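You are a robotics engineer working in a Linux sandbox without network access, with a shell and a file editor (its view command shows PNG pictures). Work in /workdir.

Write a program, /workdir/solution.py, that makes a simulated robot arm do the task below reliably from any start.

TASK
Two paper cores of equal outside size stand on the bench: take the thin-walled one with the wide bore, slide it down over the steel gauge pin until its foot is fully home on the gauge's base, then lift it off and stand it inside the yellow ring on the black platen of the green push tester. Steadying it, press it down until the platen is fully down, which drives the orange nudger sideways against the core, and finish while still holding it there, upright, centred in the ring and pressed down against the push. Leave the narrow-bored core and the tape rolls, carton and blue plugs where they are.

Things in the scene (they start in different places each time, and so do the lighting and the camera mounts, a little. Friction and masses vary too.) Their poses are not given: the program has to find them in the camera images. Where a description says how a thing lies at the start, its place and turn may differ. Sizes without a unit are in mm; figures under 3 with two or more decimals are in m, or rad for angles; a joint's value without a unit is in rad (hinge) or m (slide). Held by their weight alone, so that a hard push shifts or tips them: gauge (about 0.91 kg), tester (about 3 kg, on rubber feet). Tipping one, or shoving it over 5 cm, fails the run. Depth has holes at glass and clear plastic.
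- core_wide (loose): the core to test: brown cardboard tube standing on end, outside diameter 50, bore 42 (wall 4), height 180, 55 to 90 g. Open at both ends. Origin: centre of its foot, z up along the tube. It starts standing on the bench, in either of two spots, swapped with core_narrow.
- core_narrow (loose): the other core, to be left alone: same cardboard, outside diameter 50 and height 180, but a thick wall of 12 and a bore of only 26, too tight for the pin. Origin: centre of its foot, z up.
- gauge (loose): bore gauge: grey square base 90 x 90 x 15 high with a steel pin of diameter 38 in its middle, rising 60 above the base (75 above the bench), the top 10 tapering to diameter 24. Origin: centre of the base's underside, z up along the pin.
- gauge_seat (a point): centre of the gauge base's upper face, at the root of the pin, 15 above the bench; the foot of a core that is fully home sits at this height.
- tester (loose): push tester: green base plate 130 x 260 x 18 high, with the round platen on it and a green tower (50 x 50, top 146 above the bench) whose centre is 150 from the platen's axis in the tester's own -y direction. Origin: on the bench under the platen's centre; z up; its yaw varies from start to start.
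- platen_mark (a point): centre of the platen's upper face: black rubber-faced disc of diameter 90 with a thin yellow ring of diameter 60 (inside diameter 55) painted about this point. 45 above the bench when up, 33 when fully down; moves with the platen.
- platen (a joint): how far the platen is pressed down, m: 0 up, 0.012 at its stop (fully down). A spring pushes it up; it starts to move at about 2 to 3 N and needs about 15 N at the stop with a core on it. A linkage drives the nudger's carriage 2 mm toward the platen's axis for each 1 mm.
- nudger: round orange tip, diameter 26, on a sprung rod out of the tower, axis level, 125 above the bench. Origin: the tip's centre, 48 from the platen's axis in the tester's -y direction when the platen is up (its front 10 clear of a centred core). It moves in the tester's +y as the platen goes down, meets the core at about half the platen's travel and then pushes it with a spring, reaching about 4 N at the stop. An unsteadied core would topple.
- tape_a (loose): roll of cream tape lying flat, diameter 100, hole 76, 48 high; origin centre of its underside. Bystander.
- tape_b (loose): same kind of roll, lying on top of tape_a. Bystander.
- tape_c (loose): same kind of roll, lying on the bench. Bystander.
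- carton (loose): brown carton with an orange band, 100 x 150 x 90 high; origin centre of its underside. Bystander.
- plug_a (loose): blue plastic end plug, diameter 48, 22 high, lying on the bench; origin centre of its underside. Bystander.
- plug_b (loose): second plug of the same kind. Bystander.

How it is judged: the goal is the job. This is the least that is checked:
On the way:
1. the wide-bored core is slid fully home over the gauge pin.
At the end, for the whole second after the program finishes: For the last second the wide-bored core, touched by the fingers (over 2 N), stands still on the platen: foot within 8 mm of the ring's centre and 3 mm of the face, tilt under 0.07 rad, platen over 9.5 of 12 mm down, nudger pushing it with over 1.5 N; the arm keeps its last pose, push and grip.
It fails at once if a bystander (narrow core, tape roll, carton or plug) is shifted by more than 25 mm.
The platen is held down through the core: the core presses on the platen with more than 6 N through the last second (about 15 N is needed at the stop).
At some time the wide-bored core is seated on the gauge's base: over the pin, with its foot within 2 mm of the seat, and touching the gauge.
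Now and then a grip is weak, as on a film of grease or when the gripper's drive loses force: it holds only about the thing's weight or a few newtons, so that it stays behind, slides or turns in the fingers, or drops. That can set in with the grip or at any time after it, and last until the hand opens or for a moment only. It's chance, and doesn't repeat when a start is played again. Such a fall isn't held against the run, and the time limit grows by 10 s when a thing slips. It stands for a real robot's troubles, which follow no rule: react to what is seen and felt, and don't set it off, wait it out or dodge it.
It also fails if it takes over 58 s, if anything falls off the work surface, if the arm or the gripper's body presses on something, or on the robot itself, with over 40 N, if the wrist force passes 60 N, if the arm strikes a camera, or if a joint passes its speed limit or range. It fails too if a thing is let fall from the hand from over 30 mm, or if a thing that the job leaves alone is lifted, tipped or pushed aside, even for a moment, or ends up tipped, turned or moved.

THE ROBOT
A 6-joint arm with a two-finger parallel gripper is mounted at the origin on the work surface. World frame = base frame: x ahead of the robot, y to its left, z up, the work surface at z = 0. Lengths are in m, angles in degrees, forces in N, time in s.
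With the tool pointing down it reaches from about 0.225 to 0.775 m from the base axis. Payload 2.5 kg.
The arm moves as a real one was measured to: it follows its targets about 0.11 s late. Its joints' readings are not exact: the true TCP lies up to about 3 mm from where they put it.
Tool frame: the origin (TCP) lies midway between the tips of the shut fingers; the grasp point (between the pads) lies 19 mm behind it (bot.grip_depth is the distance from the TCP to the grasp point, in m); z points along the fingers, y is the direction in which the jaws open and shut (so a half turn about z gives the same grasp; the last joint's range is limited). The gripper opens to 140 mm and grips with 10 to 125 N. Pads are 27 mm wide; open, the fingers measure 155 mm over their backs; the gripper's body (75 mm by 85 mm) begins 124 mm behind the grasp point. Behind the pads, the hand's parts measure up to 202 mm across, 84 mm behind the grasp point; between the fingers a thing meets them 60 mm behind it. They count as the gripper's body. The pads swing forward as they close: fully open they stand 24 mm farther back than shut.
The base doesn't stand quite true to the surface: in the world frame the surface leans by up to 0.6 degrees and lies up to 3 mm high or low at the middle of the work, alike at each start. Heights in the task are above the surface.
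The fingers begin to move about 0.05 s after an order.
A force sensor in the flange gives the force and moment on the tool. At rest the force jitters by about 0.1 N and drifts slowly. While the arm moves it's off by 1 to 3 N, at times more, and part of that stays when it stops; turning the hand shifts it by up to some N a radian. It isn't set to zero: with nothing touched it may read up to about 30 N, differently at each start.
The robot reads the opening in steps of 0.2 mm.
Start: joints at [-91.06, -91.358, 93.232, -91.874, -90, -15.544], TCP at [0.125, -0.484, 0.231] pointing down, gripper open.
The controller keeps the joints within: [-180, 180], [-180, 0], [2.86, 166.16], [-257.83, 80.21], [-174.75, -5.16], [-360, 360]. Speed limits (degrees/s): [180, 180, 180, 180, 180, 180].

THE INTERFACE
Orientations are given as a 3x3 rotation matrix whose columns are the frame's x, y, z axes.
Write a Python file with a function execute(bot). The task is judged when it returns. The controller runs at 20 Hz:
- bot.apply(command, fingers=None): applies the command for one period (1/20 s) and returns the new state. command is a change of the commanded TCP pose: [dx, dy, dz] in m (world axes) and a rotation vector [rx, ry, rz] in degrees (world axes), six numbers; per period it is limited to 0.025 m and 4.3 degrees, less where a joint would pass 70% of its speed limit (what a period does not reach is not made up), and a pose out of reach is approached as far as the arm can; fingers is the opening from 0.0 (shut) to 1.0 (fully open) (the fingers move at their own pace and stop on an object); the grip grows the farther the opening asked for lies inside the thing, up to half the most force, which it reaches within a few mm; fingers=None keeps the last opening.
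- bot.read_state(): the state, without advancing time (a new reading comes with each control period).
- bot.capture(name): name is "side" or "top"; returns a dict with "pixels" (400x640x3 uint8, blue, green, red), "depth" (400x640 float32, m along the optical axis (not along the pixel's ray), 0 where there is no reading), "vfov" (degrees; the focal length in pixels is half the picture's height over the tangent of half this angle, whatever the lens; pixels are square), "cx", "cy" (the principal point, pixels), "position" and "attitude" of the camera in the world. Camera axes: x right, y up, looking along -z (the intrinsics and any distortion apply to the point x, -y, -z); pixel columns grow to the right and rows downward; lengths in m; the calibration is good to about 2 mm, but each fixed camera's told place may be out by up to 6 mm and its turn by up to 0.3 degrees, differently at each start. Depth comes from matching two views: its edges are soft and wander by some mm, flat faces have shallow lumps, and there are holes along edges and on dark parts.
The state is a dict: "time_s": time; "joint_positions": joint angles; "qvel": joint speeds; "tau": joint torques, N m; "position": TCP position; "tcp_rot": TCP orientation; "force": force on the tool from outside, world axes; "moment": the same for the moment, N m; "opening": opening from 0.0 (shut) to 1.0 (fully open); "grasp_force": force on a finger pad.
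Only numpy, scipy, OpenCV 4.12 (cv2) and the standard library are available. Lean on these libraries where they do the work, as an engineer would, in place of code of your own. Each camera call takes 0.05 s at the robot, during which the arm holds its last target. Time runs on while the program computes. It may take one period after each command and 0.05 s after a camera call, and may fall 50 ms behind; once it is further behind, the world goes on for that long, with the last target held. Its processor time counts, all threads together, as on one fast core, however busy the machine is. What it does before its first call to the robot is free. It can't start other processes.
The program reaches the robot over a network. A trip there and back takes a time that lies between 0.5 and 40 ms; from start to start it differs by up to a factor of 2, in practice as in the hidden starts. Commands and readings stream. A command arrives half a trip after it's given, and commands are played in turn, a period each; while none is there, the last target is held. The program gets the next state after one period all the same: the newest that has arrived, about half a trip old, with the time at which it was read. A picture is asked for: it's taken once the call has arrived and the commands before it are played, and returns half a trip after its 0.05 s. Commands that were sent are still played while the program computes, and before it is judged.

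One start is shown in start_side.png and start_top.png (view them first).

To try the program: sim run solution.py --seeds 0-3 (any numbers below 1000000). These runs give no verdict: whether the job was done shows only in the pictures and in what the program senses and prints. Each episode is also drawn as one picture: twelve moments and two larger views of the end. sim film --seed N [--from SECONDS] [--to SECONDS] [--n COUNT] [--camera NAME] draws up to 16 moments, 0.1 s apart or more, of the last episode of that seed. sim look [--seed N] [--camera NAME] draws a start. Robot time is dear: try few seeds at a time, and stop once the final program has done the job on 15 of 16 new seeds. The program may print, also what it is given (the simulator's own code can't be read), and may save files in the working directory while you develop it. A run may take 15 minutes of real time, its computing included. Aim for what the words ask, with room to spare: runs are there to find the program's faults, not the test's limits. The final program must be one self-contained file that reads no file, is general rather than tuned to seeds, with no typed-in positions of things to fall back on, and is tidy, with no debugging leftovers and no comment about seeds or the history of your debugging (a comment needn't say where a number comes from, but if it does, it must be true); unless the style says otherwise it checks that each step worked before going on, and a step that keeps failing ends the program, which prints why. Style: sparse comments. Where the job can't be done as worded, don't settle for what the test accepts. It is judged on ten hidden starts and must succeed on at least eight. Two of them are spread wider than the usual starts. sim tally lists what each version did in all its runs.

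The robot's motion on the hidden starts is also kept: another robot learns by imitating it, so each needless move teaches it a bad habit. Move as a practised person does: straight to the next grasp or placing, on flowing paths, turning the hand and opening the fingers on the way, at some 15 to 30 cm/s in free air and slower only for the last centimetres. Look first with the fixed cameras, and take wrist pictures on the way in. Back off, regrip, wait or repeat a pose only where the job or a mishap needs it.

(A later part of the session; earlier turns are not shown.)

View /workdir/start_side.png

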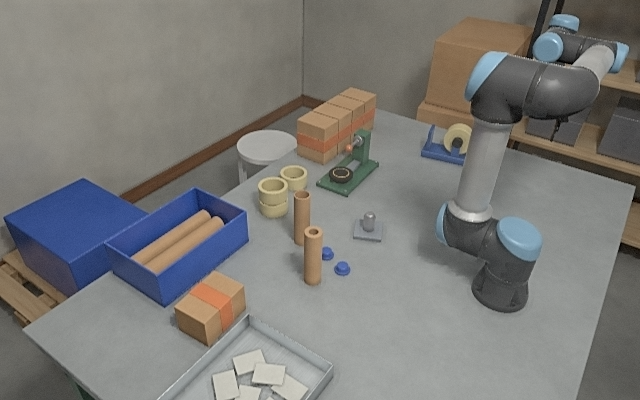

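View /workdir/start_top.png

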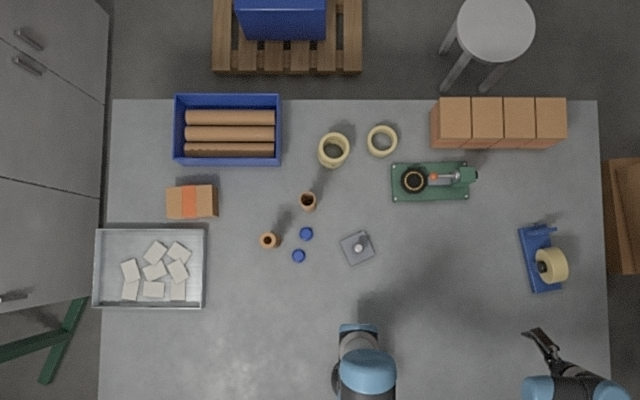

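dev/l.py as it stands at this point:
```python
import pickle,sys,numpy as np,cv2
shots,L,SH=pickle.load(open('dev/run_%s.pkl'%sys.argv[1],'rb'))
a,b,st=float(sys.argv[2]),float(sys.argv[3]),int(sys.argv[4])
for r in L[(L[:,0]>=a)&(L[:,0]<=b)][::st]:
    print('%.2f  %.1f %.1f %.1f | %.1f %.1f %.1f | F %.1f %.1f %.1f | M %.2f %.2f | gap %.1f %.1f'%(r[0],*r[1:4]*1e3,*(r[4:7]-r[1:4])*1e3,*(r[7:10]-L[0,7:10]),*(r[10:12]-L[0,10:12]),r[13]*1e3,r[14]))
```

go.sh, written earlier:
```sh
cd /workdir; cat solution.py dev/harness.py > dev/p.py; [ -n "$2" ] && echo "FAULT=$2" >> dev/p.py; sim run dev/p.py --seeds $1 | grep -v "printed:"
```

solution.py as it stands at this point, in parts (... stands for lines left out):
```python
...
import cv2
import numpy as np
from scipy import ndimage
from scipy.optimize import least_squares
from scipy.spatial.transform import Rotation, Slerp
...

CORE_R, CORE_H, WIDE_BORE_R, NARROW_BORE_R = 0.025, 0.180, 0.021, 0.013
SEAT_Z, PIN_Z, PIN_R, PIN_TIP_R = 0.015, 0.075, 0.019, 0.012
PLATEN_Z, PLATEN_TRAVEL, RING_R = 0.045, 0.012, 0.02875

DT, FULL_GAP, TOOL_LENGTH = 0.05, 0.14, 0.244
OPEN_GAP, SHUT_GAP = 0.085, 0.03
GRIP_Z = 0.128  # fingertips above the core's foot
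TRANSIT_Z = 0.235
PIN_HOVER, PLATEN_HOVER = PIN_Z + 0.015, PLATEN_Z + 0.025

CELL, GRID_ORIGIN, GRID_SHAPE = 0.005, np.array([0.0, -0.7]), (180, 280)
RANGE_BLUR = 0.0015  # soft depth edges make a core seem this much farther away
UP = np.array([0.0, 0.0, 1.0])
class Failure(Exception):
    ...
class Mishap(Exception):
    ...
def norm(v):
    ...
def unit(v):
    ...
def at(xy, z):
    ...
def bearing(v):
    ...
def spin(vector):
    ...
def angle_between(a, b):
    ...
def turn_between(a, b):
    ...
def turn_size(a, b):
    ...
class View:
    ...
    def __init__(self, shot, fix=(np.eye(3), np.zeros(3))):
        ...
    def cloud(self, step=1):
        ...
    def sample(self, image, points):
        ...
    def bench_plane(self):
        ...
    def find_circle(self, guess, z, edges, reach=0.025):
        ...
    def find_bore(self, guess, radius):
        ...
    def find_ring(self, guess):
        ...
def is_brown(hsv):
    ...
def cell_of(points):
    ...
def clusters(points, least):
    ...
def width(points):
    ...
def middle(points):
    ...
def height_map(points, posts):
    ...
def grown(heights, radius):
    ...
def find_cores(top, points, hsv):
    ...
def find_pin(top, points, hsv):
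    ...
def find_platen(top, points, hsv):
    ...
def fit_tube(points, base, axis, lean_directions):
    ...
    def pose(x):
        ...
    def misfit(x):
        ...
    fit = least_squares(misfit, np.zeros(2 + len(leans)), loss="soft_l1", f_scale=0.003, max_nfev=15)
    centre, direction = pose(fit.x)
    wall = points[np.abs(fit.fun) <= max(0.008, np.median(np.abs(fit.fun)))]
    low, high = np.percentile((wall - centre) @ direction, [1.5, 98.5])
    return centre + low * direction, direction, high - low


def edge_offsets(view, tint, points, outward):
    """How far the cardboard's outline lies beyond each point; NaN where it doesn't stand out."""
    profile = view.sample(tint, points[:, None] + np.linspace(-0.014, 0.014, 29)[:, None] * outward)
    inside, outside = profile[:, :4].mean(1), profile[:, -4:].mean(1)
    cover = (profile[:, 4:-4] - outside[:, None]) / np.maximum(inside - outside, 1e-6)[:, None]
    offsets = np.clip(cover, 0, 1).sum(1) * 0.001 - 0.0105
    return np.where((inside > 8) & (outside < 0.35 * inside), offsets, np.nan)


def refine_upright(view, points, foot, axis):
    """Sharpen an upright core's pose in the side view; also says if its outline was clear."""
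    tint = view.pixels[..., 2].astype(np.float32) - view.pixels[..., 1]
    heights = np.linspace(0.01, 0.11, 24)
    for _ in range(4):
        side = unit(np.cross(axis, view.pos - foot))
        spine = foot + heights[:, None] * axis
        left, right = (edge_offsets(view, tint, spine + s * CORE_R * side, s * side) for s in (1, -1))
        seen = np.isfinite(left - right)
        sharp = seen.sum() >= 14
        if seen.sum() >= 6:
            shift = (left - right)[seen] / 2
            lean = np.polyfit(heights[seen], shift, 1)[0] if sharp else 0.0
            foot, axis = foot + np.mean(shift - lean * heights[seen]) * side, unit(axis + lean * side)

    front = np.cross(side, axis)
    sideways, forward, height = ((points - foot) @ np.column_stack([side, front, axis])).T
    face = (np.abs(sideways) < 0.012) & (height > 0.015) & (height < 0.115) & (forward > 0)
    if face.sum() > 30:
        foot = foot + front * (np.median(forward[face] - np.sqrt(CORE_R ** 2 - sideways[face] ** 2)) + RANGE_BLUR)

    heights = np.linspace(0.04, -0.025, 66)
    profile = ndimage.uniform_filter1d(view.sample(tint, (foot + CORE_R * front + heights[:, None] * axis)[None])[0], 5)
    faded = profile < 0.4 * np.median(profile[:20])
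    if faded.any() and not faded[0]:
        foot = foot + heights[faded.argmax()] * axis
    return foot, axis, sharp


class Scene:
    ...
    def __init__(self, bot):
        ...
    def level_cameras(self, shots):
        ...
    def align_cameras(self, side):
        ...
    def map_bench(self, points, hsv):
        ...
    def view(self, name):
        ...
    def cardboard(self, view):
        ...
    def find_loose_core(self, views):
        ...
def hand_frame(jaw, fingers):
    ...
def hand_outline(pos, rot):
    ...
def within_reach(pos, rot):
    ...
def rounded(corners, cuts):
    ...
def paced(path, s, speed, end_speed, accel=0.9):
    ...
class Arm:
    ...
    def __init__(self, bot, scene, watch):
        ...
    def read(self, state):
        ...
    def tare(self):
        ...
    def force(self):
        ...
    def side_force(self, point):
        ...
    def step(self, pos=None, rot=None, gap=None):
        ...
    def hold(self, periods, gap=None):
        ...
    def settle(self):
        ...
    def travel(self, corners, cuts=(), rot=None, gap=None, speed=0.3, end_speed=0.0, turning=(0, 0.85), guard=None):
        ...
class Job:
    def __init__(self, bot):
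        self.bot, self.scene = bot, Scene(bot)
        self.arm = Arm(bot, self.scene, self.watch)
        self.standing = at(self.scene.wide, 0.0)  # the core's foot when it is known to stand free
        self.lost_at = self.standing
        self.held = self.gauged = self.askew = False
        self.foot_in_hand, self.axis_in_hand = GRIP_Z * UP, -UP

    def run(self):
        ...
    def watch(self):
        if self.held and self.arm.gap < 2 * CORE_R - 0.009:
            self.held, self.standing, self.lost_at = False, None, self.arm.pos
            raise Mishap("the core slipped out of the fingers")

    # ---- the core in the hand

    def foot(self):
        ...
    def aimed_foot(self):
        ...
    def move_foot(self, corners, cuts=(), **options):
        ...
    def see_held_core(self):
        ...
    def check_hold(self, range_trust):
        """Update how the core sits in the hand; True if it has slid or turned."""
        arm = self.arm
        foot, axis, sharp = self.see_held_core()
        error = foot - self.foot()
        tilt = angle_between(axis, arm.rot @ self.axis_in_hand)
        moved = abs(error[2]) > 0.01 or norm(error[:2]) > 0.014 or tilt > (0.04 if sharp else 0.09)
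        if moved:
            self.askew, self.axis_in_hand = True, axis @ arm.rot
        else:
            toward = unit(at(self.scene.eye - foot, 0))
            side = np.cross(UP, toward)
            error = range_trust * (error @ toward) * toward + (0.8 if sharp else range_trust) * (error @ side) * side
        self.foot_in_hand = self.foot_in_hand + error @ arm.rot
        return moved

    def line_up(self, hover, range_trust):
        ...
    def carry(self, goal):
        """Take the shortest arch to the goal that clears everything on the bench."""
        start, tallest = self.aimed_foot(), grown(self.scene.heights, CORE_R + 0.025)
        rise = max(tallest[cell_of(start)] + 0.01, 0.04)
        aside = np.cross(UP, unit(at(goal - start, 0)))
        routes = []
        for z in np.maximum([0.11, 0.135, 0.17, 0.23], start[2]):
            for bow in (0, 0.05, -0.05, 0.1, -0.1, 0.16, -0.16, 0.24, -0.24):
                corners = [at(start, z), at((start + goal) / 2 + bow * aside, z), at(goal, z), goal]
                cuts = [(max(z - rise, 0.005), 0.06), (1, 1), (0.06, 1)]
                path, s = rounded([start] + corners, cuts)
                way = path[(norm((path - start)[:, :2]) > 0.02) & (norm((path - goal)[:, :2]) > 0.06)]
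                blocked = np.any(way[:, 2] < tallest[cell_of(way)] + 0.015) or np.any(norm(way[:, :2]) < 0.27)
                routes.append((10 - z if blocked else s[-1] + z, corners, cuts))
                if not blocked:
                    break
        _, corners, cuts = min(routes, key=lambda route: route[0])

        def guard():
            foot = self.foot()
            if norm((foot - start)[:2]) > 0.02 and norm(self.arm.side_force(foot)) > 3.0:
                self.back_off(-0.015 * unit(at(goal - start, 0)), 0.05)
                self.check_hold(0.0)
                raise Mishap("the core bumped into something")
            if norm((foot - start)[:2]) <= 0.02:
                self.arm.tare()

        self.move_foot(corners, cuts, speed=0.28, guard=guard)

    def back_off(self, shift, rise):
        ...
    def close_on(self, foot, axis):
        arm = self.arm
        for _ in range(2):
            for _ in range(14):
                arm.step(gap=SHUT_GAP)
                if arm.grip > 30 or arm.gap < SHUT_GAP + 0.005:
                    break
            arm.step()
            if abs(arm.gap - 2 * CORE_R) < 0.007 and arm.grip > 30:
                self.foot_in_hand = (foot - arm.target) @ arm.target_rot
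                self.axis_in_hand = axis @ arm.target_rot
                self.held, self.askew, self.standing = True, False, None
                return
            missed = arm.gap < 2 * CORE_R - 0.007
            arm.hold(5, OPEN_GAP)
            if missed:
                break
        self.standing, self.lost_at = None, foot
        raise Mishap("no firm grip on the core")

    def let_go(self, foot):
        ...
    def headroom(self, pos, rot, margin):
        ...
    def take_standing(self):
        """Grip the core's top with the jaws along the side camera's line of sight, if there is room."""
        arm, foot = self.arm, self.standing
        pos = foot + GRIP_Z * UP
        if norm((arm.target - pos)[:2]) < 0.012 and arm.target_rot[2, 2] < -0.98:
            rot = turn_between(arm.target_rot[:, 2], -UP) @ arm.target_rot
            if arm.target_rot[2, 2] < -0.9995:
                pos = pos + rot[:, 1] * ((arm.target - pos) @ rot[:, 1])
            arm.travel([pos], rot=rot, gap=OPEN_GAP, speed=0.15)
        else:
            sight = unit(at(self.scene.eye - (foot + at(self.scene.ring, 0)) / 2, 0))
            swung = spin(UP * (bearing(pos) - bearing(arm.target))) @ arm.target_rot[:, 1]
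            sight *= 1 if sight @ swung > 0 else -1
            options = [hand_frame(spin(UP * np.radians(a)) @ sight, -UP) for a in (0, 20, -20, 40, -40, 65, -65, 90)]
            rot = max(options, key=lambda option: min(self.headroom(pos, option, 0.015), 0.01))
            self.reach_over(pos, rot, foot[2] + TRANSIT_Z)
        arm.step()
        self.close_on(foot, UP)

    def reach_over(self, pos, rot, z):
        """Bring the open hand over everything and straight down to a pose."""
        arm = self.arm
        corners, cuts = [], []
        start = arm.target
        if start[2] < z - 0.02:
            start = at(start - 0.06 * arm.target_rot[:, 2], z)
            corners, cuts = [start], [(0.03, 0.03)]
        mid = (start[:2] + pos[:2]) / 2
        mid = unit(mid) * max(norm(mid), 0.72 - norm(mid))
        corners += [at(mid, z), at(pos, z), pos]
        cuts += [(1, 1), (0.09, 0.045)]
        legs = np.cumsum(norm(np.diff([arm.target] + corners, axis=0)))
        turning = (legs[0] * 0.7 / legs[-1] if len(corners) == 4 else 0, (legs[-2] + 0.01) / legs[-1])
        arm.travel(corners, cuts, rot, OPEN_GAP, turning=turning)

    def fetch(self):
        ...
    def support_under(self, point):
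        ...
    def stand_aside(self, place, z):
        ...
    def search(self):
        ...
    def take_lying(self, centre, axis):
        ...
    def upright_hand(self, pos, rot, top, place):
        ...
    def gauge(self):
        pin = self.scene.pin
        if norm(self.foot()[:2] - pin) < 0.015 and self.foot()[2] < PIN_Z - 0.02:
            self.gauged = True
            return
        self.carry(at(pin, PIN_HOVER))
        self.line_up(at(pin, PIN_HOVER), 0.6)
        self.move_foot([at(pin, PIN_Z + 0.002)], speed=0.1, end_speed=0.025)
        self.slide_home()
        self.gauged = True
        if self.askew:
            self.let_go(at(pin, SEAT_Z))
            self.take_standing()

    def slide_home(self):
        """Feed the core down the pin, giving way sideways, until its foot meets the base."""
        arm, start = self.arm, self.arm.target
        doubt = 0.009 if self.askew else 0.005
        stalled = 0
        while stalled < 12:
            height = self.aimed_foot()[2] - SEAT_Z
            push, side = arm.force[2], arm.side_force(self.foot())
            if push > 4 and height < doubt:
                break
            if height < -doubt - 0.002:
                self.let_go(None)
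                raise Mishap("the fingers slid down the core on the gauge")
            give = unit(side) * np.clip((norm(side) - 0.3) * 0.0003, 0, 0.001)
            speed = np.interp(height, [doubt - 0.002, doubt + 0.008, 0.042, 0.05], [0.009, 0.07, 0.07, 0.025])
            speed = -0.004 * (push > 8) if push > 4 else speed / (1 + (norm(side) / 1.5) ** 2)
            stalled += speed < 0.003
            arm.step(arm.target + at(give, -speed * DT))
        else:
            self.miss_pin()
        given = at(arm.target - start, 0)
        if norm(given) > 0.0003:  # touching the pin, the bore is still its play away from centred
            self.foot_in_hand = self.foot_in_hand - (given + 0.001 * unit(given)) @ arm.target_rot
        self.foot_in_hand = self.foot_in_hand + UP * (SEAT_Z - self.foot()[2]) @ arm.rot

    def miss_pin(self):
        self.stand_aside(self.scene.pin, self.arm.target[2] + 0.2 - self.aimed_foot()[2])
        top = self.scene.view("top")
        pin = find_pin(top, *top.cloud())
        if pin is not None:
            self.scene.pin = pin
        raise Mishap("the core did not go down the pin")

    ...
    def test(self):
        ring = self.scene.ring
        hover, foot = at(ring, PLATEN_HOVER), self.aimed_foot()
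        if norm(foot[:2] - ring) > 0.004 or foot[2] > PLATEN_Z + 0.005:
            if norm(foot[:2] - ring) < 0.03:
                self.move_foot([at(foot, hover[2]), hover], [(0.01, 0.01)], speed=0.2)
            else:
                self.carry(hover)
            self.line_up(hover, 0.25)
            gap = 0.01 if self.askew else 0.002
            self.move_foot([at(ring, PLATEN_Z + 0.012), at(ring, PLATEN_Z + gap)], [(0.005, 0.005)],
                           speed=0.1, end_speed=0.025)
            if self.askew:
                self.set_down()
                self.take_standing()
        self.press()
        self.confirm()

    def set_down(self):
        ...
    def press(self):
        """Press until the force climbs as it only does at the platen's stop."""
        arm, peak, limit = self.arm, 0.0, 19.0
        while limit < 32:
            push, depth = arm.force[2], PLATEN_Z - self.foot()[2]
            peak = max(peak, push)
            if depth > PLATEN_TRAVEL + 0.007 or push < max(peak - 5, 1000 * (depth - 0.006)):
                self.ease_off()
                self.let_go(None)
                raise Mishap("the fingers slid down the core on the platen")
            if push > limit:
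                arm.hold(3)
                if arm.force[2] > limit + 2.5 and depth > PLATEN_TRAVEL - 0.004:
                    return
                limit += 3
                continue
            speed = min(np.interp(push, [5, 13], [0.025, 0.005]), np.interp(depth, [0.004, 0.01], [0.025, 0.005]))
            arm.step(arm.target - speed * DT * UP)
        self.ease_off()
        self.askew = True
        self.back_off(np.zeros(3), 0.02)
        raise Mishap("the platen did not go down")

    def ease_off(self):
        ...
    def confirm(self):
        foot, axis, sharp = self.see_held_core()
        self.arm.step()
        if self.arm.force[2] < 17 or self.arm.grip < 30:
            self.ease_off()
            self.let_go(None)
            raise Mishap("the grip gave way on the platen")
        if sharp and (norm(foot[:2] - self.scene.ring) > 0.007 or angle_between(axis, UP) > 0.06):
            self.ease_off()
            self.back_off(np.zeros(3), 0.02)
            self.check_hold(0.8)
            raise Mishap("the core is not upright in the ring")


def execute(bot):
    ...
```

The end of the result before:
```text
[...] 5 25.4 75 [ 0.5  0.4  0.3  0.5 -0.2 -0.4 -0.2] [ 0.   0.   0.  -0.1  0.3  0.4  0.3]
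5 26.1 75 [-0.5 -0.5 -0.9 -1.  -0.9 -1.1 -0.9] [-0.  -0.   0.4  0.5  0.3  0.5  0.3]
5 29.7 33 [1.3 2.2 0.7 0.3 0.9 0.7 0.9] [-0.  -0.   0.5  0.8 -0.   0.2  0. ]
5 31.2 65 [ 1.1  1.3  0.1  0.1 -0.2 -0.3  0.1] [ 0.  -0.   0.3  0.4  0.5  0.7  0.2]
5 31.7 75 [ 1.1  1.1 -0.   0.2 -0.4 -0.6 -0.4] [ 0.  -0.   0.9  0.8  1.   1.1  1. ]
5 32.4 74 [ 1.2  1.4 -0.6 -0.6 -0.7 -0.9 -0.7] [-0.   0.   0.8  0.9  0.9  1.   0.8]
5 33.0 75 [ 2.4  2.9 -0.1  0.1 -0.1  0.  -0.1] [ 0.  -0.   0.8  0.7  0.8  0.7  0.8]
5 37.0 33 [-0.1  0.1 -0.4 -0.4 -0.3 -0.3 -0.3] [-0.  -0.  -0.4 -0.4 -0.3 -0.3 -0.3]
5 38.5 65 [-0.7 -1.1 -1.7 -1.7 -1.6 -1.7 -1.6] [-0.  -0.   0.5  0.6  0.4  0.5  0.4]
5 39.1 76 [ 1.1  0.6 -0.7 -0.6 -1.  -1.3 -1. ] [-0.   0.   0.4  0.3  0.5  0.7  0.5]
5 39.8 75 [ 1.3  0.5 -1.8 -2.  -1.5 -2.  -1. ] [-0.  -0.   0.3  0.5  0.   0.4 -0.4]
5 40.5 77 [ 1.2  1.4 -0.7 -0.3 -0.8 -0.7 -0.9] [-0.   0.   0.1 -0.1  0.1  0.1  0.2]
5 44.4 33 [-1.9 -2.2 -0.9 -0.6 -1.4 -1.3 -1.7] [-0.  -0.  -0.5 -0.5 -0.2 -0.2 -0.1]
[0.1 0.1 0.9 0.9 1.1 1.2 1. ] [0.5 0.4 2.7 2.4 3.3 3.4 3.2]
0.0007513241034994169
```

```bash
cd /workdir; sed -i 's/rot\[:,1\]/rot[:,0]/g' dev/t7.py; python3 dev/t7.py | cut -c1-130
```

```text
2 5.3 93 [ 4.5  4.4 -0.3 -0.  -0.4 -0.1 -0.4] [-3.4 -2.7  0.4  0.3  0.4  0.3  0.2]
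2 9.2 74 [4.9 6.2 0.2 0.2 0.  0.6 0.4] [-3.2 -4.5 -0.4 -0.4 -0.3 -0.6 -0.4]
2 11.1 34 [ 4.9  3.4  0.1  0.2  0.  -0.3  0.1] [-2.8 -1.8  0.4 -0.3  0.4  0.   1. ]
2 12.2 34 [ 6.1  4.2  0.3  0.3  0.1 -0.2  0.2] [-3.1 -1.9  0.1 -0.4 -0.  -0.1  0.4]
3 5.3 93 [ 1.5  1.3  0.5 -0.1 -0.3 -0.3 -0.4] [-1.1 -0.4 -0.4 -0.4  0.2  0.2  0.4]
3 8.8 79 [ 1.5  2.9  0.2 -0.1  1.   0.3  1.1] [-0.3 -1.5 -0.8 -0.3 -2.2 -1.3 -2.3]
3 10.8 38 [-1.  -1.  -0.4 -0.3  0.8  0.5  0.6] [0.7 1.  1.5 1.6 3.7 4.7 2. ]
3 11.9 38 [-2.8 -2.8 -0.5 -0.7  1.8  2.6  1.9] [2.1 3.  1.5 1.7 2.8 2.8 2.2]
4 5.8 94 [-1.   0.7 -1.6 -1.6 -1.7 -1.6 -1.5] [-0.2 -1.8 -0.3 -0.4 -0.2 -0.3 -0.2]
4 9.8 75 [-1.9 -2.9 -0.8 -0.7 -1.1 -1.  -1.2] [ 0.2  0.9 -0.7 -0.9 -0.5 -0.6 -0.3]
4 11.6 33 [-2.5 -1.6 -0.5 -0.3 -0.7 -0.7 -1. ] [ 1.   0.2 -1.  -1.2 -0.6 -0.9 -0.3]
4 13.0 64 [-3.4 -2.8 -1.4 -1.4 -1.4 -1.6 -1.5] [ 0.9  0.1 -0.6 -0.7 -0.6 -0.7 -0.3]
4 13.4 72 [-3.9 -1.8 -1.6 -1.3 -2.  -2.1 -2. ] [ 0.9 -0.7 -1.  -1.4 -0.1  0.  -0.2]
4 13.9 75 [-4.4 -5.6 -0.7 -0.7 -0.6 -0.7 -0.5] [ 2.2  3.5 -1.  -1.  -1.1 -1.1 -1.1]
4 17.3 33 [2.7 3.2 2.2 2.3 1.9 1.8 1.9] [-0.5 -1.6 -0.7 -0.8 -0.4 -0.3 -0.3]
4 18.7 64 [-0.3  0.5  0.9  0.8  1.1  1.1  1.1] [ 0.9 -0.1 -0.4 -0.5 -0.3 -0.7 -0.2]
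4 19.1 71 [-0.2  0.8  0.8  0.8  0.7  0.7  0.6] [-0.4 -1.3 -0.7 -0.8 -0.5 -0.6 -0.4]
4 19.6 74 [-1.9 -2.7  2.1  2.3  1.7  1.8  1.7] [ 1.4  2.2 -1.2 -1.3 -0.9 -1.1 -0.7]
4 24.8 33 [-2.  -1.8  2.3  2.2  2.5  2.6  2.4] [ 1.9  2.3 -0.5 -0.4 -0.6 -0.7 -0.5]
4 26.2 64 [2.1 3.2 1.5 1.5 1.4 1.2 1.4] [-0.1 -1.5 -0.5 -0.7 -0.4 -0.4 -0.3]
4 26.6 70 [2.2 3.5 1.2 1.2 1.1 1.  1. ] [-0.7 -1.9 -1.1 -1.2 -1.  -1.1 -0.8]
4 29.9 32 [1.3 2.4 2.4 2.4 2.2 2.  2.3] [ 1.2 -0.2 -0.1 -0.3  0.4  0.5  0.3]
4 31.4 64 [-0.3 -1.6  1.5  1.5  1.4  1.3  1.3] [1.8 3.1 0.1 0.  0.4 0.6 0.6]
4 31.9 73 [0.  0.3 0.6 0.7 0.4 0.4 0.4] [ 0.2  0.1  0.1 -0.   0.4  0.3  0.5]
4 32.4 75 [-0.6 -0.4  0.6  0.5  0.7  0.6  0.7] [1.3 0.7 0.6 0.6 0.6 0.6 0.7]
4 36.0 33 [-0.  -0.3  1.8  1.7  1.8  1.7  1.7] [ 0.4  0.8 -0.7 -0.8 -0.6 -0.5 -0.5]
4 37.5 65 [-1.6 -1.4  0.9  0.9  0.8  0.6  0.7] [ 1.5  0.9 -0.6 -0.8 -0.5 -0.5 -0.4]
4 37.8 71 [-1.5 -0.8  0.1  0.2 -0.1 -0.  -0.2] [ 0.7  0.4 -0.5 -0.7 -0.1 -0.3  0. ]
4 38.3 75 [-0.5 -1.2  1.3  1.6  0.6  0.7  0.6] [ 1.   1.7 -1.  -1.2 -0.3 -0.5 -0.2]
5 5.7 94 [-3.1 -6.3  1.4  1.9 -0.1  1.3 -0.3] [ 2.   4.7 -0.8 -1.   0.1 -0.7  0.3]
5 10.0 73 [ 1.2  2.3 -0.1 -0.1 -0.  -0.1  0.3] [-0.2 -1.5  0.   0.  -0.1  0.  -0.4]
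5 10.7 72 [2.1 4.2 0.3 0.5 0.2 0.3 0.1] [-0.6 -2.8  0.2  0.1  0.3  0.3  0.4]
5 11.4 72 [ 1.6  4.2 -0.6 -0.7 -0.5 -0.6 -0.4] [-0.3 -3.   0.2  0.3  0.2  0.3  0.1]
5 16.9 32 [8.8 7.  7.3 7.2 7.2 6.8 7.3] [-0.3  4.4  1.3  1.4  1.3  1.6  1.3]
5 18.3 63 [8.5 9.1 6.1 6.3 5.7 5.6 5.7] [ 0.  -0.6  1.8  1.7  2.1  2.2  2. ]
5 18.7 72 [6.6 5.2 5.7 5.6 5.5 5.1 5.6] [1.7 3.2 1.1 1.1 1.2 1.6 1.1]
5 23.4 33 [2.9 2.9 0.3 0.1 0.4 0.3 0.5] [-1.1 -1.7 -0.3 -0.2 -0.2 -0.1 -0.2]
5 24.9 64 [ 1.4  2.4 -0.7 -0.7 -0.7 -0.8 -0.6] [ 0.6 -0.7  0.3  0.4  0.2  0.3  0.2]
5 25.4 75 [-0.4  0.7 -0.   0.2 -0.5 -0.8 -0.5] [ 0.6 -0.6  0.3  0.2  0.5  0.6  0.5]
5 26.1 75 [ 0.8  4.  -0.9 -1.  -1.  -1.2 -1. ] [-0.8 -3.7  0.4  0.5  0.3  0.5  0.3]
5 29.7 33 [4.9 3.5 0.9 0.9 1.  0.9 1. ] [-2.5 -1.6  0.2  0.3 -0.1 -0.2 -0.1]
5 31.2 65 [ 3.1  4.6  0.1  0.1 -0.2 -0.4  0.1] [-1.4 -3.   0.4  0.4  0.5  0.7  0.2]
5 31.7 75 [ 0.3  2.3 -0.1  0.1 -0.4 -0.6 -0.3] [ 0.6 -1.   0.9  0.8  1.   1.1  1. ]
5 32.4 74 [ 3.2  4.4 -0.5 -0.5 -0.6 -0.8 -0.6] [-1.7 -3.   0.7  0.8  0.8  0.9  0.7]
5 33.0 75 [ 2.6  4.4 -0.   0.1  0.   0.2 -0.1] [-0.1 -1.4  0.8  0.6  0.7  0.6  0.8]
5 37.0 33 [ 0.4  0.9 -0.1 -0.1 -0.1  0.1 -0. ] [-0.3 -1.7 -0.5 -0.6 -0.4 -0.6 -0.4]
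5 38.5 65 [-2.  -1.2 -1.7 -1.6 -1.6 -1.6 -1.6] [ 0.9 -0.   0.5  0.5  0.4  0.5  0.4]
5 39.1 76 [ 2.4  4.7 -0.7 -0.5 -1.  -1.3 -1. ] [-1.  -4.5  0.4  0.4  0.6  0.7  0.5]
5 39.8 75 [-1.9  0.8 -1.7 -1.9 -1.4 -1.8 -1. ] [ 2.3 -0.3  0.2  0.4 -0.   0.3 -0.4]
5 40.5 77 [ 1.7  4.9 -0.8 -0.5 -0.9 -0.9 -1. ] [-0.5 -3.   0.2 -0.   0.2  0.2  0.3]
5 44.4 33 [-2.6 -1.1 -0.8 -0.5 -0.9 -0.4 -1. ] [ 0.9 -1.2 -0.6 -0.7 -0.6 -0.8 -0.6]
[1.4 2.2 0.7 0.8 0.9 1.1 0.8] [3.4 4.7 1.8 1.7 3.7 4.7 2.3]
0.0007513241034994169
```

```bash
cd /workdir; python3 dev/l.py 4 20.6 23.8 1 | cut -c1-110
```

```text
20.62  527.8 -121.8 176.8 | -0.0 0.0 2.0 | F 9.0 -0.1 -0.1 | M 0.06 -0.31 | gap 47.6 61.8
20.67  527.8 -121.8 176.1 | -0.0 0.0 2.0 | F 8.8 0.4 -0.1 | M 0.07 -0.31 | gap 47.6 61.8
20.72  527.8 -121.8 175.3 | -0.0 0.0 2.0 | F 8.8 -0.1 0.1 | M 0.06 -0.32 | gap 47.6 61.8
20.77  527.8 -121.8 174.6 | -0.0 0.0 2.0 | F 8.4 0.1 -0.4 | M 0.07 -0.29 | gap 47.6 61.8
20.82  527.8 -121.8 173.8 | -0.0 0.0 2.0 | F 8.4 -0.1 0.1 | M 0.05 -0.30 | gap 47.6 61.8
20.87  527.8 -121.8 173.1 | -0.0 0.0 2.0 | F 9.0 -0.2 0.3 | M 0.06 -0.31 | gap 47.6 61.8
20.92  527.8 -121.8 172.3 | -0.0 0.0 2.0 | F 8.0 0.0 -0.2 | M 0.07 -0.29 | gap 47.6 61.8
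20.97  527.8 -121.8 171.6 | -0.0 0.0 2.0 | F 8.1 0.1 2.1 | M 0.10 -0.20 | gap 47.6 61.9
21.02  527.8 -121.8 171.6 | 0.0 0.0 1.4 | F 7.4 0.9 2.8 | M 0.29 0.04 | gap 47.6 62.0
21.07  527.8 -121.8 171.6 | -0.0 0.0 0.7 | F 7.8 0.3 0.8 | M 0.08 -0.26 | gap 49.8 0.0
21.12  527.8 -121.8 171.6 | -0.0 0.0 0.3 | F 7.7 0.4 0.9 | M 0.07 -0.27 | gap 61.6 0.0
21.17  527.8 -121.8 171.6 | -0.0 0.0 0.1 | F 7.3 0.5 1.4 | M 0.07 -0.26 | gap 74.0 0.0
21.22  527.8 -121.8 171.6 | -0.0 0.0 0.0 | F 7.9 0.2 1.3 | M 0.06 -0.27 | gap 84.2 0.0
21.27  527.4 -122.1 171.9 | 0.4 0.3 -0.3 | F 7.6 0.7 1.2 | M 0.07 -0.27 | gap 85.0 0.0
21.32  526.4 -122.8 172.7 | 1.4 0.9 -1.1 | F 8.0 0.3 1.3 | M 0.07 -0.31 | gap 85.0 0.0
21.37  526.0 -123.0 173.0 | 1.5 1.0 -1.3 | F 8.9 1.0 0.5 | M 0.10 -0.39 | gap 85.0 0.0
21.42  526.0 -123.0 173.0 | 1.0 0.6 -0.9 | F 8.4 0.6 0.6 | M 0.08 -0.24 | gap 85.0 0.0
21.47  526.0 -123.0 173.0 | 0.4 0.3 -0.4 | F 8.6 0.4 1.0 | M 0.07 -0.22 | gap 85.0 0.0
21.52  526.0 -123.0 173.0 | 0.2 0.1 -0.1 | F 8.4 0.7 0.7 | M 0.07 -0.25 | gap 82.7 0.0
21.57  526.0 -123.0 173.0 | 0.0 0.0 -0.0 | F 8.4 0.8 0.7 | M 0.08 -0.26 | gap 71.0 0.0
21.62  526.0 -123.0 173.0 | 0.0 0.0 0.0 | F 8.5 0.8 0.6 | M 0.08 -0.26 | gap 58.4 0.0
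21.67  526.0 -123.0 173.0 | 0.0 -0.0 0.0 | F 9.6 -0.8 2.0 | M -0.38 -0.55 | gap 47.6 62.2
21.72  526.0 -123.0 173.0 | 0.1 -0.1 0.1 | F 8.5 0.9 2.2 | M -0.01 -0.22 | gap 47.6 61.6
21.77  526.0 -123.0 171.7 | 0.1 -0.1 1.4 | F 8.7 0.8 2.5 | M -0.02 -0.24 | gap 47.6 61.6
21.82  526.0 -123.0 170.5 | 0.1 -0.1 2.5 | F 8.2 1.0 3.8 | M 0.10 -0.08 | gap 47.6 61.7
21.87  526.0 -123.0 169.2 | 0.1 -0.0 3.2 | F 8.0 2.3 4.9 | M 0.37 -0.06 | gap 47.6 63.3
21.92  526.0 -123.0 168.0 | 0.1 -0.0 3.5 | F 8.2 0.9 4.1 | M 0.25 -0.09 | gap 47.6 63.3
21.97  526.0 -123.0 166.8 | 0.1 -0.0 3.6 | F 8.7 0.6 2.4 | M 0.20 -0.21 | gap 48.6 10.7
22.02  526.0 -123.0 165.5 | 0.0 0.0 3.5 | F 9.5 1.7 1.1 | M 0.13 -0.26 | gap 48.8 3.4
22.07  526.0 -123.0 164.3 | 0.0 -0.0 3.5 | F 9.3 0.5 1.1 | M 0.08 -0.28 | gap 48.8 2.7
22.12  526.0 -123.0 163.2 | 0.0 -0.0 3.3 | F 9.0 0.5 0.8 | M 0.07 -0.28 | gap 48.8 2.7
22.17  526.0 -123.0 162.4 | 0.0 -0.0 2.9 | F 9.1 0.6 0.9 | M 0.05 -0.28 | gap 48.8 2.6
22.22  526.0 -123.0 162.4 | 0.0 0.0 1.7 | F 9.5 0.9 0.6 | M 0.05 -0.30 | gap 48.8 2.6
22.27  526.0 -123.0 162.4 | -0.0 0.0 0.8 | F 9.4 0.7 0.2 | M 0.08 -0.28 | gap 50.8 0.0
22.32  526.0 -123.0 162.4 | -0.1 0.0 0.3 | F 8.7 0.7 0.9 | M 0.09 -0.27 | gap 62.7 0.0
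22.37  526.0 -123.0 162.4 | -0.0 0.0 0.1 | F 9.7 1.1 0.8 | M 0.09 -0.28 | gap 75.4 0.0
22.42  526.0 -123.0 162.4 | -0.0 0.0 0.0 | F 8.9 0.9 0.8 | M 0.08 -0.27 | gap 84.3 0.0
22.47  526.0 -123.0 162.4 | -0.0 0.0 0.0 | F 8.9 0.8 0.8 | M 0.09 -0.27 | gap 85.0 0.0
22.52  526.0 -123.0 162.4 | -0.0 0.0 -0.0 | F 9.1 0.8 0.8 | M 0.07 -0.28 | gap 85.0 0.0
22.57  526.0 -123.0 162.4 | -0.0 0.0 -0.0 | F 8.9 0.8 0.6 | M 0.08 -0.26 | gap 85.0 0.0
22.62  526.0 -123.0 162.4 | -0.0 -0.0 -0.0 | F 8.7 1.0 0.9 | M 0.09 -0.28 | gap 85.0 0.0
22.67  526.0 -123.0 162.4 | -0.0 -0.0 -0.0 | F 9.0 1.0 0.7 | M 0.08 -0.27 | gap 85.0 0.0
22.72  526.0 -123.0 162.4 | -0.0 -0.0 -0.0 | F 8.7 0.7 0.9 | M 0.08 -0.27 | gap 85.0 0.0
22.77  526.0 -123.0 162.4 | -0.0 -0.0 -0.0 | F 9.0 1.1 0.8 | M 0.08 -0.27 | gap 85.0 0.0
22.82  526.0 -123.0 162.4 | -0.0 -0.0 -0.0 | F 9.2 0.8 0.6 | M 0.08 -0.28 | gap 85.0 0.0
22.95  526.0 -123.0 163.3 | -0.0 -0.0 -0.9 | F 8.9 1.0 0.7 | M 0.09 -0.28 | gap 85.0 0.0
23.00  526.1 -122.9 165.8 | -0.2 -0.1 -3.4 | F 8.9 1.1 0.4 | M 0.08 -0.26 | gap 85.0 0.0
23.05  526.3 -122.8 169.6 | -0.3 -0.1 -6.6 | F 8.7 0.8 0.8 | M 0.06 -0.27 | gap 85.0 0.0
23.10  526.4 -122.8 172.1 | -0.4 -0.1 -7.5 | F 8.7 0.5 -0.0 | M 0.07 -0.27 | gap 85.0 0.0
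23.15  526.4 -122.8 173.0 | -0.3 -0.1 -5.8 | F 8.1 -0.0 0.7 | M 0.06 -0.24 | gap 85.0 0.0
23.20  526.4 -122.8 173.0 | -0.1 -0.1 -3.2 | F 8.7 0.2 1.0 | M 0.06 -0.26 | gap 85.0 0.0
23.25  526.4 -122.8 173.0 | 0.0 -0.1 -1.4 | F 8.3 0.1 1.6 | M 0.06 -0.26 | gap 85.0 0.0
23.30  526.4 -122.8 173.0 | 0.1 -0.1 -0.5 | F 8.1 0.1 0.9 | M 0.05 -0.26 | gap 82.7 0.0
23.35  526.4 -122.8 173.0 | 0.1 -0.0 -0.2 | F 8.4 -0.1 0.6 | M 0.06 -0.24 | gap 71.0 0.0
23.40  526.4 -122.8 173.0 | 0.0 -0.0 -0.1 | F 8.1 -0.3 0.2 | M 0.06 -0.25 | gap 58.4 0.0
23.45  526.4 -122.8 173.0 | 0.0 -0.0 -0.0 | F 8.7 0.6 1.1 | M 0.28 -0.28 | gap 47.6 62.3
23.50  526.4 -122.8 173.0 | 0.1 -0.0 0.1 | F 7.8 0.6 2.7 | M 0.18 -0.12 | gap 47.6 61.6
23.55  526.4 -122.8 171.7 | 0.1 -0.0 1.4 | F 8.2 0.3 2.6 | M 0.17 -0.14 | gap 47.6 61.6
23.60  526.4 -122.8 170.5 | 0.1 -0.0 2.5 | F 8.0 0.4 2.9 | M 0.27 -0.04 | gap 47.6 61.5
23.65  526.4 -122.8 169.2 | 0.1 -0.0 3.2 | F 7.5 0.5 2.8 | M 0.29 0.01 | gap 47.6 61.6
23.70  526.4 -122.8 168.0 | 0.1 -0.0 3.5 | F 7.5 0.6 3.6 | M 0.26 0.01 | gap 47.6 61.6
23.75  526.4 -122.8 166.7 | 0.1 -0.0 3.6 | F 7.8 0.6 4.0 | M 0.27 -0.01 | gap 47.6 61.6
23.80  526.4 -122.8 165.5 | 0.1 -0.0 3.7 | F 7.8 0.2 4.9 | M 0.27 0.01 | gap 47.6 61.6
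```

```bash
cd /workdir; python3 - <<'E'
s=open('solution.py').read()
def rep(a,b):
    global s
    assert s.count(a)==1,(a,s.count(a)); s=s.replace(a,b)
a=s.index('def edge_offsets'); b=s.index('    front = np.cross(side, axis)\n')
s=s[:a]+'''def fit_outline(view, foot, axis):
    """Shift and lean an upright core sideways onto its two outline edges; also says if that worked."""
    res, slack, pivot = 0.0005, 14, 0.065
    side = unit(np.cross(axis, view.pos - foot))
    heights = np.linspace(0.01, 0.12, 32)[:, None, None]
    half = round(CORE_R / res) + slack
    across, leans = np.arange(-half, half + 1)[:, None] * res, np.linspace(-0.1, 0.1, 41)
    scores = []
    for lean in leans:
        strip = view.sample(view.pixels, foot + heights * axis + (across + lean * (heights - pivot)) * side)
        bands = np.sqrt(strip.astype(np.float32)).reshape(8, 4, -1, 3).mean(1)
        slope = norm(ndimage.gaussian_filter1d(bands, 1.5, axis=1, order=1))
        edge = (slope / (slope + 0.3)).mean(0)
        scores.append(edge[:2 * slack + 1] + edge[-2 * slack - 1:])
    scores = np.array(scores)
    i, j = ndimage.center_of_mass(np.maximum(scores - 0.8 * scores.max() - 0.2 * scores.mean(), 1e-12))
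    if abs(j - slack) > slack - 2 or not 2 < i < len(leans) - 3:
        return foot, axis, False
    lean = np.interp(i, np.arange(len(leans)), leans)
    return foot + ((j - slack) * res - pivot * lean) * side, unit(axis + lean * side), True


def refine_upright(view, points, foot, axis):
    """Sharpen an upright core's pose: sideways by its outline, range by depth, height by colour."""
    foot, axis, sharp = fit_outline(view, foot, axis)
    side = unit(np.cross(axis, view.pos - foot))
'''+s[b:]
rep('''    profile = ndimage.uniform_filter1d(view.sample(tint, (foot + CORE_R * front + heights[:, None] * axis)[None])[0], 5)
    faded = profile < 0.4 * np.median(profile[:20])
''','''    colour = view.sample(view.pixels, (foot + CORE_R * front + heights[:, None] * axis)[None])[0].astype(float)
    redness = ndimage.uniform_filter1d(colour[:, 2] - colour[:, 1], 5)
    faded = redness < 0.55 * np.median(redness[:20])
''')
rep('''        self.held = self.gauged = self.askew = False
''','''        self.held = self.gauged = False
        self.askew = False  # it sits badly in the hand: regrip once it is supported
        self.doubt = 0.0  # how far the foot's height in the hand may be out
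''')
rep('''            raise Mishap("the core slipped out of the fingers")
''','''            raise Mishap("the core slipped out of the fingers")
        if self.held and self.arm.grip < FIRM_GRIP:
            self.doubt = max(self.doubt, 0.05)
''')
rep("GRIP_Z = 0.128","FIRM_GRIP = 30.0\nGRIP_Z = 0.128")
s=s.replace("arm.grip > 30","arm.grip > FIRM_GRIP").replace("arm.grip < 30","arm.grip < FIRM_GRIP")
a=s.index('        moved = abs(error[2])'); b=s.index('        self.foot_in_hand = self.foot_in_hand + error')
s=s[:a]+'''        moved = abs(error[2]) > 0.012 or norm(error[:2]) > 0.014 or tilt > (0.05 if sharp else 0.1)
        slid = moved or error[2] < -0.005 or self.doubt > 0.008
        if moved:
            self.askew, self.axis_in_hand = True, axis @ arm.rot
        else:
            toward = unit(at(self.scene.eye - foot, 0))
            side = np.cross(UP, toward)
            error = (range_trust * (error @ toward) * toward + (0.8 if sharp else 0.4) * (error @ side) * side
                     + slid * error[2] * UP)
        if slid:
            self.doubt = 0.008
'''+s[b:]
rep("+ 0.01, 0.04)","+ 0.01, 0.055)")
rep('''            for _ in range(14):
                arm.step(gap=SHUT_GAP)
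                if arm.grip > FIRM_GRIP or arm.gap < SHUT_GAP + 0.005:
                    break
''','''            for _ in range(14):
                arm.step(gap=SHUT_GAP)
                if arm.gap < 2 * CORE_R + 0.001:
                    break
''')
rep("self.held, self.askew, self.standing = True, False, None","self.held, self.askew, self.doubt, self.standing = True, False, 0.004, None")
rep('''        pos = foot + GRIP_Z * UP
''','''        pos = foot + GRIP_Z * UP - at(arm.target_rot[:, 1] * self.foot_in_hand[1], 0)
''')
rep('''            if arm.target_rot[2, 2] < -0.9995:
                pos = pos + rot[:, 1] * ((arm.target - pos) @ rot[:, 1])
''','')
rep('''        mid = unit(mid) * max(norm(mid), 0.72 - norm(mid))
''','''        if norm(pos - start) > 0.3:
            mid = unit(mid) * max(norm(mid), 0.72 - norm(mid))
''')
rep('''        if self.askew:
            self.let_go(at(pin, SEAT_Z))''','''        if self.askew or self.arm.grip < FIRM_GRIP:
            self.let_go(at(pin, SEAT_Z))''')
a=s.index('        doubt = 0.009 if'); b=s.index('    def miss_pin')
s=s[:a]+'''        stalled = 0
        while stalled < 12:
            height, push = self.foot()[2] - SEAT_Z, arm.force[2]
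            if push > 4 and height < min(self.doubt, 0.008):
                break
            if height < -min(self.doubt, 0.008) - 0.002:
                self.let_go(None)
                raise Mishap("the fingers slid down the core on the gauge")
            side = arm.side_force(self.foot())
            give = unit(side) * np.clip((norm(side) - 0.3) * 0.0003, 0, 0.001)
            speed = np.interp(self.aimed_foot()[2] - SEAT_Z, [0.002, 0.004, 0.013, 0.042, 0.05],
                              [0.009, 0.02, 0.07, 0.07, 0.025])
            if height < self.doubt + 0.015 and self.doubt > 0.005:
                speed = min(speed, 0.02)
            speed = -0.004 * (push > 8) if push > 4 else speed / (1 + (norm(side) / 1.5) ** 2)
            stalled += speed < 0.003
            arm.step(arm.target + at(give, -speed * DT))
        else:
            self.check_hold(0.0)
            if self.foot()[2] > SEAT_Z + 0.008:
                self.miss_pin()
        given = at(arm.target - start, 0)
        if norm(given) > 0.0003:  # the pin is only felt once the bore's play is used up
            self.foot_in_hand = self.foot_in_hand - (given + 0.001 * unit(given)) @ arm.target_rot
        self.foot_in_hand = self.foot_in_hand + UP * (SEAT_Z - self.foot()[2]) @ arm.rot
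        self.doubt = 0.002

'''+s[b:]
rep('''            gap = 0.01 if self.askew else 0.002
            self.move_foot([at(ring, PLATEN_Z + 0.012), at(ring, PLATEN_Z + gap)], [(0.005, 0.005)],
                           speed=0.1, end_speed=0.025)
            if self.askew:
''','''            self.move_foot([at(ring, PLATEN_Z + 0.012), at(ring, PLATEN_Z + self.doubt)], [(0.005, 0.005)],
                           speed=0.1, end_speed=0.025)
            if self.askew or self.arm.grip < FIRM_GRIP:
''')
rep('''        arm, peak, limit = self.arm, 0.0, 19.0
        while limit < 32:
            push, depth = arm.force[2], PLATEN_Z - self.foot()[2]
            peak = max(peak, push)
            if depth > PLATEN_TRAVEL + 0.007 or push < max(peak - 5, 1000 * (depth - 0.006)):
''','''        arm, peak, limit = self.arm, 0.0, 19.0
        slack = min(self.doubt, 0.008)
        while limit < 32:
            push, depth = arm.force[2], PLATEN_Z - self.foot()[2]
            peak = max(peak, push)
            too_soft = push < max(peak - 5, 1000 * (depth - slack - 0.004))
            if too_soft or depth > PLATEN_TRAVEL + slack + 0.005:
''')
rep("depth > PLATEN_TRAVEL - 0.004:","depth > PLATEN_TRAVEL - max(self.doubt, 0.004):")
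open('solution.py','w').write(s)
E
bash dev/go.sh 3-4;  bash dev/go.sh 6-9
```

```text
seed 3: ran (14.48 s, 0.05 s of it while the program computed)
  peaks (forces smoothed over 0.04 s; joint_speed as a share of its limit): {'wrist_N': 24.75, 'joint_speed': 0.27}
      scene [[0.587, 0.22], [0.475, 0.247], [0.443, 0.021], [0.596, -0.277]]
      4.0 close_on 
      5.7 see_held_core err(side,range,z) [ 0.3 -1.2 -2.1] tilt 1.0 True
      7.9 slide_home foot-in-hand [  0.7  -0.6 127.5] F [-2.4  1.4 10.4] footz 15.0
      10.0 see_held_core err(side,range,z) [ 0.5 -2.1  1.7] tilt 0.2 True
      12.0 press foot-in-hand [ 2.000e-01 -1.000e-01  1.275e+02] F [-4.9  5.6 24.3] footz 32.0
      12.0 see_held_core err(side,range,z) [ 1.4 -0.9 22.1] tilt 0.5 True vs ring [ 0.8 -1.2 21.1]
    DONE
      last second Fz 24.1..24.8 grip 64
      log 7 weak-grip samples 0
seed 4: ran (13.96 s, 0.06 s of it while the program computed)
  peaks (forces smoothed over 0.04 s; joint_speed as a share of its limit): {'wrist_N': 25.83, 'joint_speed': 0.26}
      scene [[0.642, 0.271], [0.477, 0.293], [0.569, 0.101], [0.523, -0.119]]
      4.3 close_on 
      5.8 see_held_core err(side,range,z) [-2.8 -0.3  2.2] tilt 0.3 True
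      7.9 slide_home foot-in-hand [  1.   -1.2 128.1] F [-0.3  0.6  6.1] footz 15.0
      9.6 see_held_core err(side,range,z) [-0.5 -0.7  0.7] tilt 0.7 True
      11.4 press foot-in-hand [  1.4  -1.  128.1] F [-5.3  4.7 27.3] footz 33.1
      11.4 see_held_core err(side,range,z) [ 2.   0.8 -3.2] tilt 1.5 True vs ring [ 1.3  0.4 -3.2]
    DONE
      last second Fz 27.1..27.9 grip 64
      log 6 weak-grip samples 0
seed 3 drawn, picture: /workdir/pics/film_16_3.png
seed 4 drawn, picture: /workdir/pics/film_16_4.png
2 run
seed 6: ran (16.48 s, 0.07 s of it while the program computed)
  peaks (forces smoothed over 0.04 s; joint_speed as a share of its limit): {'wrist_N': 22.43, 'joint_speed': 0.26}
      scene [[0.394, 0.348], [0.646, 0.245], [0.61, -0.1], [0.622, -0.284]]
      4.3 close_on 
      6.8 see_held_core err(side,range,z) [-1.6  1.9  1.3] tilt 0.2 True
      10.7 slide_home foot-in-hand [  1.2  -1.2 126. ] F [-2.2  1.4 12.3] footz 15.0
      12.2 see_held_core err(side,range,z) [-0.2  0.7 -0.1] tilt 0.1 True
      14.0 press foot-in-hand [  1.4  -1.3 126. ] F [-4.   5.3 22.1] footz 32.7
      14.0 see_held_core err(side,range,z) [ 1.4  2.2 21.6] tilt 0.5 True vs ring [ 0.7  1.9 21.2]
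    DONE
      last second Fz 21.9..22.4 grip 64
      log 11 weak-grip samples 122
seed 7: ran (15.12 s, 0.07 s of it while the program computed)
  peaks (forces smoothed over 0.04 s; joint_speed as a share of its limit): {'wrist_N': 24.61, 'joint_speed': 0.28}
      scene [[0.62, 0.349], [0.436, 0.335], [0.498, -0.08], [0.551, -0.347]]
      4.5 close_on 
      6.8 see_held_core err(side,range,z) [-1.7  1.6  2.9] tilt 0.2 True
      8.9 slide_home foot-in-hand [  1.4  -0.9 128.2] F [-0.7  0.8  6.7] footz 15.0
      10.8 see_held_core err(side,range,z) [-0.5 -1.8  2.9] tilt 0.5 True
      12.6 press foot-in-hand [  1.8  -0.3 128.2] F [-4.7  5.2 23.8] footz 32.9
      12.6 see_held_core err(side,range,z) [-0.6 -1.6 -1.5] tilt 0.5 True vs ring [-1.1 -2.  -1.6]
    DONE
      last second Fz 23.7..24.4 grip 64
      log 9 weak-grip samples 0
seed 8: ran (13.94 s, 0.06 s of it while the program computed)
  peaks (forces smoothed over 0.04 s; joint_speed as a share of its limit): {'wrist_N': 26.49, 'joint_speed': 0.26}
      scene [[0.434, 0.271], [0.658, 0.219], [0.543, 0.009], [0.432, -0.189]]
      4.1 close_on 
      5.8 see_held_core err(side,range,z) [-1.4 -1.7  1.8] tilt 0.7 True
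      7.9 slide_home foot-in-hand [  1.2   1.  128.2] F [-0.1  0.6  5.2] footz 15.0
      9.6 see_held_core err(side,range,z) [ 0.3 -3.2  1.2] tilt 0.8 True
      11.4 press foot-in-hand [  0.9   1.8 128.2] F [-4.9  7.6 25.8] footz 32.5
      11.4 see_held_core err(side,range,z) [ 1.4 -2.  23.4] tilt 1.3 True vs ring [ 0.7 -2.3 23. ]
    DONE
      last second Fz 25.4..26.1 grip 64
      log 8 weak-grip samples 0
seed 9: ran (14.22 s, 0.05 s of it while the program computed)
  peaks (forces smoothed over 0.04 s; joint_speed as a share of its limit): {'wrist_N': 22.17, 'joint_speed': 0.27}
      scene [[0.669, 0.214], [0.499, 0.295], [0.474, 0.078], [0.647, -0.155]]
      4.2 close_on 
      5.8 see_held_core err(side,range,z) [-1.2  1.1  1.7] tilt 0.3 True
      8.0 slide_home foot-in-hand [  0.9  -2.4 128.1] F [ 0.  -0.2 10.1] footz 15.0
      9.8 see_held_core err(side,range,z) [-0.1 -0.7 -0.7] tilt 0.3 True
      11.7 press foot-in-hand [  0.9  -2.2 128.1] F [-4.2  3.8 22.9] footz 33.7
      11.7 see_held_core err(side,range,z) [-2.   1.2 -2.7] tilt 2.0 True vs ring [-2.7  0.8 -2. ]
    DONE
      last second Fz 22.6..23.2 grip 62
      log 10 weak-grip samples 0
seed 6 drawn, picture: /workdir/pics/film_20_6.png
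seed 7 drawn, picture: /workdir/pics/film_20_7.png
seed 8 drawn, picture: /workdir/pics/film_20_8.png
seed 9 drawn, picture: /workdir/pics/film_20_9.png
4 run
```

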